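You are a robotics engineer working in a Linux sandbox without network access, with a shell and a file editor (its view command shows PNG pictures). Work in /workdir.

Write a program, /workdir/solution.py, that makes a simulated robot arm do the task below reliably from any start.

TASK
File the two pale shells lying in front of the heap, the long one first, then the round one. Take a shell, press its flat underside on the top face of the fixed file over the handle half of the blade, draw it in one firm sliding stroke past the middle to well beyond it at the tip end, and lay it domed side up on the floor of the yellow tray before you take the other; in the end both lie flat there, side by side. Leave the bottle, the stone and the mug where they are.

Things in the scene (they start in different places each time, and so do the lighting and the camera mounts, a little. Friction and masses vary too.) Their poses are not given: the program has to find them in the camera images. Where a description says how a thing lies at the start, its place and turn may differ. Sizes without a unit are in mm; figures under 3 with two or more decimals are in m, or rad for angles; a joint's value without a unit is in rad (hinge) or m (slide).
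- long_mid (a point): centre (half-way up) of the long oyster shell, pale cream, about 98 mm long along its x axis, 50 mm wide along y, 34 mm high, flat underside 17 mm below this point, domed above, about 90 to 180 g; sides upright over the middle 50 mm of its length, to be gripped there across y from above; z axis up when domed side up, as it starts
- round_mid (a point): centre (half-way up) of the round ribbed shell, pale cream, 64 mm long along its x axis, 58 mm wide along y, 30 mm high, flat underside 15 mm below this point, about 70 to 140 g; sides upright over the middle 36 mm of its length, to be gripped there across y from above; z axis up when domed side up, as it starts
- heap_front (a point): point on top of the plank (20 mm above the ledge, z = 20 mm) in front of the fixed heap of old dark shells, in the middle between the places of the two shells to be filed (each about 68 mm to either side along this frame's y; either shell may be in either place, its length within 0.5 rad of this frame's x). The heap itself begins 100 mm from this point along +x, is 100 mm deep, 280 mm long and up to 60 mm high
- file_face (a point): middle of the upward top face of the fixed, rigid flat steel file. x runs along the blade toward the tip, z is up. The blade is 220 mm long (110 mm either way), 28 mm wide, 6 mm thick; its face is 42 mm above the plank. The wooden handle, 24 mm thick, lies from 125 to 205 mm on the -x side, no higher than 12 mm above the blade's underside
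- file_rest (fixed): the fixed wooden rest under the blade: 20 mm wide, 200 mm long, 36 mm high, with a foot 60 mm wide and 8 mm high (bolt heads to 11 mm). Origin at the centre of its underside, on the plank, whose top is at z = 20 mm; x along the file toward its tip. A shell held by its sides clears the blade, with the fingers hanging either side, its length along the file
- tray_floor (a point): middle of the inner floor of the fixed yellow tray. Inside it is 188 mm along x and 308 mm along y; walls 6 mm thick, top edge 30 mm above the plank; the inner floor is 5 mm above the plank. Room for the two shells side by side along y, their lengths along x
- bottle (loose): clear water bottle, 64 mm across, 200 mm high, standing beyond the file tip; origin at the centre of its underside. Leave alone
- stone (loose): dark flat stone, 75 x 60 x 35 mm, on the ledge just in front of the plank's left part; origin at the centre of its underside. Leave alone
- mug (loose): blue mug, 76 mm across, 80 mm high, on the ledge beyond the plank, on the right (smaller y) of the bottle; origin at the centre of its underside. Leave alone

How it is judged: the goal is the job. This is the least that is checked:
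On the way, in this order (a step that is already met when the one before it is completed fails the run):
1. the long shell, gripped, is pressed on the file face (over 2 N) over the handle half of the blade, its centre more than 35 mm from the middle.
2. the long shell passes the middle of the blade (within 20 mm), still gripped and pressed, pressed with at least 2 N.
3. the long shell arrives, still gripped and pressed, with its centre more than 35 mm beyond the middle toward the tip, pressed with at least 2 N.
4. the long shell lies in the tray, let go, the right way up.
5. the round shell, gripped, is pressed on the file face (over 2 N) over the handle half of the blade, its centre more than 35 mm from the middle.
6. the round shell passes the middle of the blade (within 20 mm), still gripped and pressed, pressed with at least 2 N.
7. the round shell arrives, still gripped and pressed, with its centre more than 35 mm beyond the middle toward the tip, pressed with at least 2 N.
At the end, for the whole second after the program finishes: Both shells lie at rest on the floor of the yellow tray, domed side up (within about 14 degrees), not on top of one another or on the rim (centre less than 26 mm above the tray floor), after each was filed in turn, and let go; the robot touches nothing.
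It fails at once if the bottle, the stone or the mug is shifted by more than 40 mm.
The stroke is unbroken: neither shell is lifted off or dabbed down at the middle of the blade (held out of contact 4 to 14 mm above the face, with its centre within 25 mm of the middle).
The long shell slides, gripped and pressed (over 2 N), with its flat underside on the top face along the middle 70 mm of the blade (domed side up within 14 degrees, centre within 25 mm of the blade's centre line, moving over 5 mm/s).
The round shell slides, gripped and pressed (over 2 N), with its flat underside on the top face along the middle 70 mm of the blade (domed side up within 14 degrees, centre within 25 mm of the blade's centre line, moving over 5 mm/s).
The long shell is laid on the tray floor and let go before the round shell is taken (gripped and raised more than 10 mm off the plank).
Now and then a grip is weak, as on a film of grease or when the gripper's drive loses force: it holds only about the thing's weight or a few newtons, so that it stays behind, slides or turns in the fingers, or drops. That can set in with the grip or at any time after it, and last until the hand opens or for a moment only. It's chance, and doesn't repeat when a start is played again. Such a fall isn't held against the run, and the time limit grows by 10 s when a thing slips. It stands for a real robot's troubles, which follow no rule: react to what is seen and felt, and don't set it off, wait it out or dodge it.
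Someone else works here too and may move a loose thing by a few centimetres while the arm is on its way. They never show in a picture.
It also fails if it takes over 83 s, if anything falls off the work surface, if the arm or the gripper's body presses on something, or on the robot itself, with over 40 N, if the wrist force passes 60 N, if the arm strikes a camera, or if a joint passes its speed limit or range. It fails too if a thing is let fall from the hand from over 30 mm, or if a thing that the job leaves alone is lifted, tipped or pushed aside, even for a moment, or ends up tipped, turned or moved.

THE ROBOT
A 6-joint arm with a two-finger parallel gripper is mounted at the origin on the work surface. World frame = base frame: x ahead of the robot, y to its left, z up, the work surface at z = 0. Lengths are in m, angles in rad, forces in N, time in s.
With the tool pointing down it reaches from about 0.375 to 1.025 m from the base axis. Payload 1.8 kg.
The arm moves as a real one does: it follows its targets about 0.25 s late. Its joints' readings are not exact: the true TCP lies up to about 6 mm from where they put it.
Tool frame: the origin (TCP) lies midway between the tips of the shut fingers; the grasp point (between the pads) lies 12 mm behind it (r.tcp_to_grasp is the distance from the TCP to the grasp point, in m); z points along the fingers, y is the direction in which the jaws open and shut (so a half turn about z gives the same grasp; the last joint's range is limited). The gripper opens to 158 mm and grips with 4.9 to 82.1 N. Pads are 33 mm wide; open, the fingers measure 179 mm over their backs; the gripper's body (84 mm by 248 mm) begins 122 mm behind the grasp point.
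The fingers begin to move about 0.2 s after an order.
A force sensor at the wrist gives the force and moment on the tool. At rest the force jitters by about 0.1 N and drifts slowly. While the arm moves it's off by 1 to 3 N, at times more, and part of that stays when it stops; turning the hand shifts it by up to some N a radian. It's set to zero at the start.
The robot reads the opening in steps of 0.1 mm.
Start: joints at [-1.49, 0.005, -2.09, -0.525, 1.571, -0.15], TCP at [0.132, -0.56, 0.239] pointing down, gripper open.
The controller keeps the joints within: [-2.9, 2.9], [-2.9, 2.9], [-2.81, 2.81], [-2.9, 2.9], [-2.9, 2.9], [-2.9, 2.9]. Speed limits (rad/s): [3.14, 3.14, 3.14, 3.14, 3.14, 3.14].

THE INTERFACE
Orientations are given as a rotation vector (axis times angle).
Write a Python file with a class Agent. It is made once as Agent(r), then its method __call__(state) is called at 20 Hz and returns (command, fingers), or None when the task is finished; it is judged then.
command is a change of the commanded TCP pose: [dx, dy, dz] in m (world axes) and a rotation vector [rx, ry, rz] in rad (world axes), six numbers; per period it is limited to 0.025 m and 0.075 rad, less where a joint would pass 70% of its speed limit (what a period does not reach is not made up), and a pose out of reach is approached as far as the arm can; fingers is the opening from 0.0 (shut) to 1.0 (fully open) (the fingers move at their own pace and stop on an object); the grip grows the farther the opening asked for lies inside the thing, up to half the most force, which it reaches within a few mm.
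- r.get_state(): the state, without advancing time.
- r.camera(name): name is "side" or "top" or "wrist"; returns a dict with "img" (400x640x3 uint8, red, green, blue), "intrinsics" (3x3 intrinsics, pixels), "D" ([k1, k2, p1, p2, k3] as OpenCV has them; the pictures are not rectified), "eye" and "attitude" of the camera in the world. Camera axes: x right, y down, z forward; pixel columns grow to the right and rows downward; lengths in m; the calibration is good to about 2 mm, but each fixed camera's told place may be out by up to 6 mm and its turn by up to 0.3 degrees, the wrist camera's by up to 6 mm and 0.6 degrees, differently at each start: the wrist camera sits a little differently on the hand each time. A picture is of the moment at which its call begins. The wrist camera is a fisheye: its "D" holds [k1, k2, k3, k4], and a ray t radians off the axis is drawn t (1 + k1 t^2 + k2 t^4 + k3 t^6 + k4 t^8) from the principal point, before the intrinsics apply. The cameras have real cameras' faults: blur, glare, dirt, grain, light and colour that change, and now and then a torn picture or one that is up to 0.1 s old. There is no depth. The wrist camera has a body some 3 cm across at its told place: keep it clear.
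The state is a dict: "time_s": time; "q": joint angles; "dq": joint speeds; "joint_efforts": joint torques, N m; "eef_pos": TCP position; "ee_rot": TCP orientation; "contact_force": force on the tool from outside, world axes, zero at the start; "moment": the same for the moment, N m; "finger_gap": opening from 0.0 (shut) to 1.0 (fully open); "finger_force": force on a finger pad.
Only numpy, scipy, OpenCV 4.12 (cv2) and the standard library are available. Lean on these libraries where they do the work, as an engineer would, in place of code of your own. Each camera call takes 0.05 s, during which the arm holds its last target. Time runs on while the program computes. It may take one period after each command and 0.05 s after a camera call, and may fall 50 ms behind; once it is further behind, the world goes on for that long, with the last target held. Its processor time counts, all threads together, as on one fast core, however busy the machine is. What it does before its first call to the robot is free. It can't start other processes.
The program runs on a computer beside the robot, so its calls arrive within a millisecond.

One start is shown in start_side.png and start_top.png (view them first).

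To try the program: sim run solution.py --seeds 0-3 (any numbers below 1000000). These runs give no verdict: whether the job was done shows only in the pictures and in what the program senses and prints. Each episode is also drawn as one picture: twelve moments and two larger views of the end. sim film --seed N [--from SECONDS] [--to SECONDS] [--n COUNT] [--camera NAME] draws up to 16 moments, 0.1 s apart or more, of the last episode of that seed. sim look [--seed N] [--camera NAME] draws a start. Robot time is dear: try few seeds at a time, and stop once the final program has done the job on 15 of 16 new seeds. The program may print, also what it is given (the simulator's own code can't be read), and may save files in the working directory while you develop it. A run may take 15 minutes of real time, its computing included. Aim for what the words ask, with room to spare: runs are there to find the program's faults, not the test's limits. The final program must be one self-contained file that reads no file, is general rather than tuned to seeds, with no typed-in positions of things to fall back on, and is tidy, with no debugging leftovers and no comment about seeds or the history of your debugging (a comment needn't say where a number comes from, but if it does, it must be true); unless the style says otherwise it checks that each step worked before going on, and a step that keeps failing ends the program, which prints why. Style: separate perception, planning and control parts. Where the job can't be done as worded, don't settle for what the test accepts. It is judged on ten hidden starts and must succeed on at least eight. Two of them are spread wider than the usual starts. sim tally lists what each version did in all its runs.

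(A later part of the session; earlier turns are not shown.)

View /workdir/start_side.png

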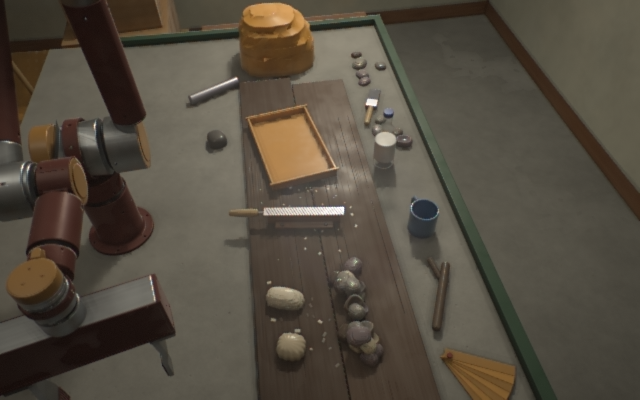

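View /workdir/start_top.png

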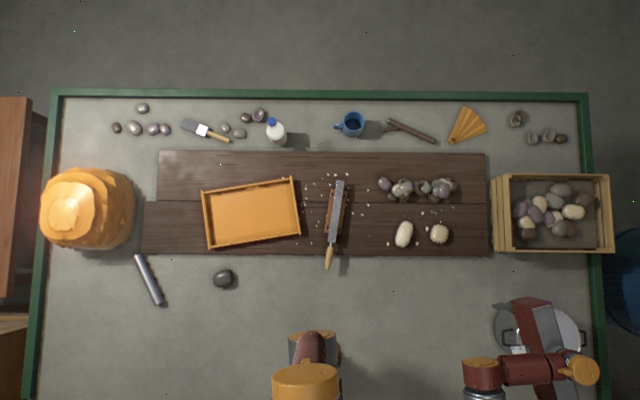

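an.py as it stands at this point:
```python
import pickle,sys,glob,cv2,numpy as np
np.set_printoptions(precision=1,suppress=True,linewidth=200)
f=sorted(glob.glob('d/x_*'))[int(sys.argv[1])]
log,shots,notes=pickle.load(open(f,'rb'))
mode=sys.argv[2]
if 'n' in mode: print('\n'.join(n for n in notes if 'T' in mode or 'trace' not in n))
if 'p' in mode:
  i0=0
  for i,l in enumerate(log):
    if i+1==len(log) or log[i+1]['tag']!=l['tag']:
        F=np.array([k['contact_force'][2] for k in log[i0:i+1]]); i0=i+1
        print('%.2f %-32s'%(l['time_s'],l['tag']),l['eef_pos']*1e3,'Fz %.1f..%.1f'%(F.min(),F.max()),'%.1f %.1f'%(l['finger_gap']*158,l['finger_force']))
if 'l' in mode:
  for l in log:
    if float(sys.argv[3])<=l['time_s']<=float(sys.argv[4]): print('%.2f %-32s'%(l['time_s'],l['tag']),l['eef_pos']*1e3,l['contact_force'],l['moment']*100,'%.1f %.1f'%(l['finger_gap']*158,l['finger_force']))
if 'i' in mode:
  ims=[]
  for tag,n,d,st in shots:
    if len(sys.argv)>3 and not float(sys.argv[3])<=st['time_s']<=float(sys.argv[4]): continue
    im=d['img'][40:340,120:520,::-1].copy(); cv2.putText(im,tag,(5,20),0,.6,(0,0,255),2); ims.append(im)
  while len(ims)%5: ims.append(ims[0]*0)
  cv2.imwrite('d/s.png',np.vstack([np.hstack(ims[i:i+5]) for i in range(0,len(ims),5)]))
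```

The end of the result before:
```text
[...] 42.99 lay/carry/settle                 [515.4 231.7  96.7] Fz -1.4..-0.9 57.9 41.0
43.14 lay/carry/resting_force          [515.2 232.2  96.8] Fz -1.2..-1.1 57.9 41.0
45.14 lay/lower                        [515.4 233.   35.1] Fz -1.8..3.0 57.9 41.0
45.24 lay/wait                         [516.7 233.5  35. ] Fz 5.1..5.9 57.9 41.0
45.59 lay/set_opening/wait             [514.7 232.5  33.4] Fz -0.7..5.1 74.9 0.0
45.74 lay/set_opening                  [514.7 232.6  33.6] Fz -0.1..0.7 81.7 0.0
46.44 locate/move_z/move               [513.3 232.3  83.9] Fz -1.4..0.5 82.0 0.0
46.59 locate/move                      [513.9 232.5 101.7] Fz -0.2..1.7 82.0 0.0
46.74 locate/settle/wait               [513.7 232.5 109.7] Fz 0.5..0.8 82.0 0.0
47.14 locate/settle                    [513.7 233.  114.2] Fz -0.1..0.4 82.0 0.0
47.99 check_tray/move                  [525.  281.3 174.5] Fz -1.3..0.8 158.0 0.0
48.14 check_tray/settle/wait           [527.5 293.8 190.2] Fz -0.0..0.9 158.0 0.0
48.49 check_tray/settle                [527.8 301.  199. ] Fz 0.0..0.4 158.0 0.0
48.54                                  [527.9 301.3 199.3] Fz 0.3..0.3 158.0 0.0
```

View /workdir/d/s.png

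```bash
cd /workdir; python3 an.py -1 l 8.3 9.4;  python3 an.py -1 l 14.1 16.2
```

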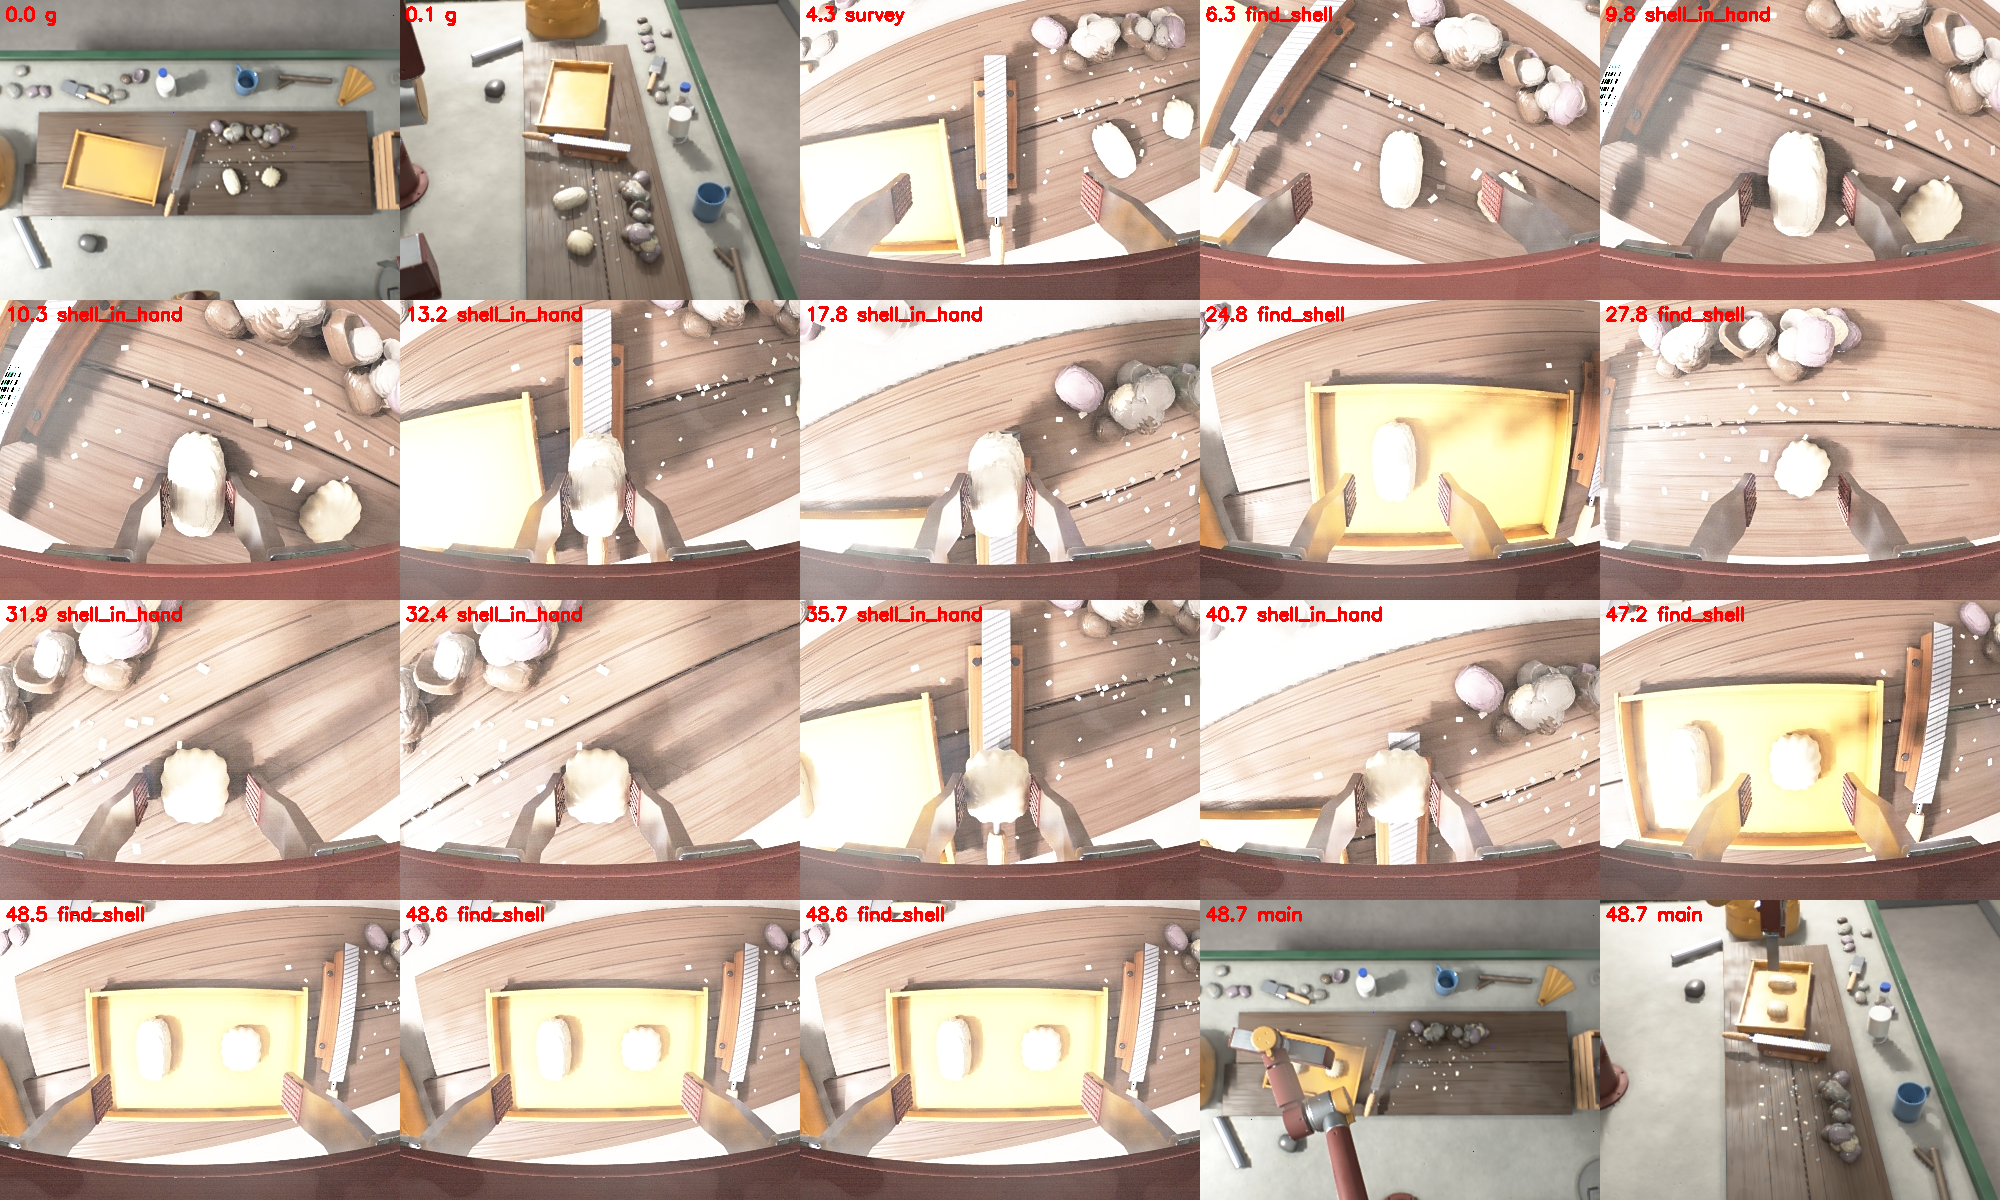

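```text
8.34 take/lower                       [ 469.1 -116.1   42.8] [-4.  -3.2  0.6] [-6.2 11.5  3.6] 82.0 0.0
8.39 take/lower                       [ 469.1 -116.1   40.9] [-3.8 -3.   0.5] [-5.6 11.1  3.8] 82.0 0.0
8.44 take/lower                       [ 469.1 -116.1   38.9] [-4.1 -3.1  0.1] [-5.6  9.8  3.5] 82.0 0.0
8.49 take/lower                       [ 469.1 -116.1   36.9] [-3.8 -2.8  0.3] [-5.5  9.4  3.7] 82.0 0.0
8.54 take/lower                       [ 469.1 -116.1   34.9] [-3.6 -2.8 -0.1] [-5.6  9.7  3.8] 82.0 0.0
8.59 take/lower                       [ 469.1 -116.2   32.9] [-3.7 -2.9 -0.3] [-6.3  9.9  4.5] 82.0 0.0
8.64 take/lower                       [ 469.1 -116.1   30.9] [-3.8 -3.6 -0.1] [-6.6  9.8  4.6] 82.0 0.0
8.69 take/lower                       [ 469.  -116.1   28.9] [-3.8 -3.  -0.1] [-6.3 10.5  3.6] 82.0 0.0
8.74 take/lower                       [ 468.9 -116.1   27.2] [-3.4 -2.9 -0. ] [-5.7 10.8  4.8] 82.0 0.0
8.79 take/lower                       [ 468.9 -116.    25.7] [-3.4 -2.8 -0.2] [-6.1 11.6  3.1] 82.0 0.0
8.84 take/lower                       [ 468.9 -116.1   24.5] [-3.9 -2.8 -0.2] [-6.1 10.3  3.8] 82.0 0.0
8.89 take/lower                       [ 469.1 -116.1   23.7] [-13.3   3.3  18.4] [101.  257.6 -37.2] 82.0 9.5
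8.94 take/move_z/move                 [ 469.2 -116.1   23.6] [-20.4   7.1  29.8] [148.3 431.4 -52.6] 81.9 15.2
8.99 take/move_z/move                 [ 469.2 -116.1   23.5] [-21.6   7.6  32.1] [162.2 454.5 -51.4] 81.9 16.0
9.04 take/move_z/move                 [ 469.2 -116.1   23.5] [-20.1   6.7  29.4] [140.3 414.2 -46.7] 81.9 14.6
9.09 take/move_z/move                 [ 469.1 -116.2   23.5] [-20.    6.6  29.2] [139.8 407.1 -43.9] 81.9 14.6
9.14 take/move_z/move                 [ 469.2 -116.2   23.5] [-19.4   6.3  28.2] [132.5 393.4 -42.4] 81.9 14.1
9.19 take/settle/wait                 [ 469.1 -116.1   23.6] [-14.    2.7  16.2] [ 89.3 261.4 -26.4] 81.9 8.1
9.24 take/settle/wait                 [ 469.1 -116.1   23.7] [-6.3 -1.5  3.4] [19.  73.9 -4.1] 81.9 1.8
9.29 take/settle/wait                 [ 468.8 -116.1   24. ] [-3.2 -3.2 -0.1] [-8.9  5.4  4.2] 82.0 0.0
9.34 take/settle                      [ 468.2 -115.7   24.3] [-3.8 -2.8 -0. ] [-5.8 13.1  5.3] 82.0 0.0
9.39 take/settle                      [ 467.7 -115.4   24.6] [-4.  -2.5 -0.1] [-1.6 11.2  4.9] 82.0 0.0
14.14 file/lower                       [490.2  75.8  73.9] [-3.  -0.8 -1.8] [-0.1  8.   1.1] 49.9 41.0
14.19 file/lower                       [490.3  75.8  73. ] [-3.  -1.  -1.7] [0.5 7.4 1.3] 49.9 41.0
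14.24 file/lower                       [490.3  75.8  72.1] [-3.1 -1.  -1.7] [-0.3  7.4  1.4] 49.9 41.0
14.29 file/lower                       [490.3  75.8  71.3] [-2.9 -0.8 -1.5] [0.1 8.1 2.9] 49.9 41.0
14.34 file/lower                       [490.5  75.8  70.7] [-4.4 -1.   2.8] [ 2.3 27.2  3.1] 49.9 41.0
14.39 file/press/pressing_step         [491.4  75.9  70.7] [-4.  -1.2  4.7] [ 3.4 44.8  3.6] 49.9 41.0
14.44 file/press/pressing_step         [492.   75.9  70.6] [-3.8 -0.9  5.4] [13.7 51.3  3.2] 49.9 41.0
14.49 file/press/pressing_step         [492.   75.9  70.6] [-2.9 -1.   4.2] [11.2 19.8  1.9] 49.9 41.0
14.54 file/press/pressing_step         [492.   75.9  70.6] [-3.4 -1.1  4.7] [13.8 31.3  2.3] 49.9 41.0
14.59 file/press/pressing_step         [492.   75.9  70.6] [-3.3 -1.   4.5] [ 9.9 30.6  2.2] 49.9 41.0
14.64 file/press/pressing_step         [492.   75.9  70.7] [-2.5 -1.1  4.4] [12.3  9.4  2.5] 49.9 41.0
14.69 file/press/pressing_step         [492.   75.9  70.7] [-1.9 -1.   4.4] [10.  -9.2  1.2] 49.9 41.0
14.74 file/press/pressing_step         [492.   75.9  70.7] [-1.9 -1.1  4.7] [12.1 -7.9  1.5] 49.9 41.0
14.79 file/press/pressing_step         [492.   75.9  70.6] [-1.7 -1.1  5. ] [ 10.9 -12.9  -0.7] 49.9 41.0
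14.84 file/press/pressing_step         [491.9  75.9  70.6] [-1.8 -1.2  5.4] [ 11.2 -10.6   0.2] 49.9 41.0
14.89 file/press/pressing_step         [491.9  75.9  70.6] [-1.7 -1.1  5.7] [ 10.6 -14.1   1.6] 49.9 41.0
14.94 file/press/pressing_step         [491.9  75.9  70.7] [-1.7 -1.2  5.7] [ 11.8 -13.    0.3] 49.9 41.0
14.99 file/press/pressing_step         [491.9  75.9  70.6] [-1.6 -1.1  5.9] [ 12.1 -11.9  -0.6] 49.9 41.0
15.04 file/slide/pressing_step         [491.9  75.9  70.6] [-3.7 -1.3  9.2] [11.4 41.7  1.1] 49.9 40.9
15.09 file/slide/pressing_step         [491.9  75.9  70.6] [-4.8 -1.3 11.3] [12.  74.6  0.7] 49.9 40.9
15.14 file/slide/pressing_step         [492.   75.9  70.6] [-5.4 -1.3 12.5] [12.6 89.8  2.9] 49.9 40.9
15.19 file/slide/pressing_step         [492.1  76.   70.6] [-5.5 -1.3 13.9] [13.7 98.1  3.3] 49.9 40.9
15.24 file/slide/pressing_step         [492.2  76.   70.6] [-5.9 -1.2 15.9] [ 16.1 111.2   2.9] 49.9 40.9
15.29 file/slide/pressing_step         [492.5  76.   70.6] [-6.7 -1.2 19.1] [ 19.3 130.3   4. ] 49.9 40.9
15.34 file/slide/pressing_step         [492.9  76.1  70.6] [-7.8 -1.4 22.2] [ 22.8 152.6   3.8] 49.9 40.9
15.39 file/slide/pressing_step         [493.9  76.2  70.6] [-7.2 -1.4 21.3] [ 28.2 148.3   3.3] 49.9 40.9
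15.44 file/slide/pressing_step         [495.5  76.3  70.6] [-6.6 -0.9 19.1] [ 34.9 137.8   4.2] 49.9 40.9
15.49 file/slide/pressing_step         [497.3  76.2  70.6] [-6.6 -0.7 16.7] [ 32.9 128.6   2.5] 49.9 40.9
15.54 file/slide/pressing_step         [499.4  76.2  70.6] [-6.3 -0.9 15.2] [ 33.9 127.6   3.7] 49.9 40.9
15.59 file/slide/pressing_step         [501.5  76.1  70.6] [-5.7 -1.  14.7] [ 31.4 120.2   3.7] 49.9 40.9
15.64 file/slide/pressing_step         [503.7  75.9  70.6] [-5.5 -0.5 14.2] [ 41.3 119.8   3.5] 49.9 40.9
15.69 file/slide/pressing_step         [506.1  75.4  70.6] [-5.5 -0.4 13.2] [ 40.9 110.7   2.9] 49.9 40.9
15.74 file/slide/pressing_step         [508.6  74.7  70.6] [-5.  -0.1 13.3] [ 39.8 105.6   2.9] 49.9 40.9
15.79 file/slide/pressing_step         [511.2  74.   70.7] [-5.1 -0.  12.5] [ 39.4 101.1   2.7] 49.9 40.9
15.84 file/slide/pressing_step         [513.9  73.3  70.7] [-5.3  0.1 12.1] [37.1 97.3  3.8] 49.9 40.9
15.89 file/slide/pressing_step         [516.5  72.5  70.7] [-5.2 -0.2 11.7] [36.8 94.6  2.8] 49.9 40.9
15.94 file/slide/pressing_step         [519.2  71.7  70.7] [-5.4 -0.  11.5] [35.5 91.1  2.2] 49.9 40.9
15.99 file/slide/pressing_step         [522.   70.8  70.7] [-5.7 -0.2 11.7] [34.7 88.4  4.2] 49.9 41.0
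16.04 file/slide/pressing_step         [524.7  70.   70.7] [-5.  -0.6 11.5] [32.3 85.9  1.9] 49.9 41.0
16.09 file/slide/pressing_step         [527.5  69.2  70.7] [-4.9 -0.1 11.2] [31.8 85.7  2.9] 49.9 41.0
16.14 file/slide/pressing_step         [530.3  68.4  70.8] [-5.  -0.2 10.9] [31.6 84.9  2.5] 49.9 41.0
16.19 file/slide/pressing_step         [533.1  67.6  70.8] [-5.  -0.4 10.7] [31.4 81.6  3.4] 49.9 41.0
```

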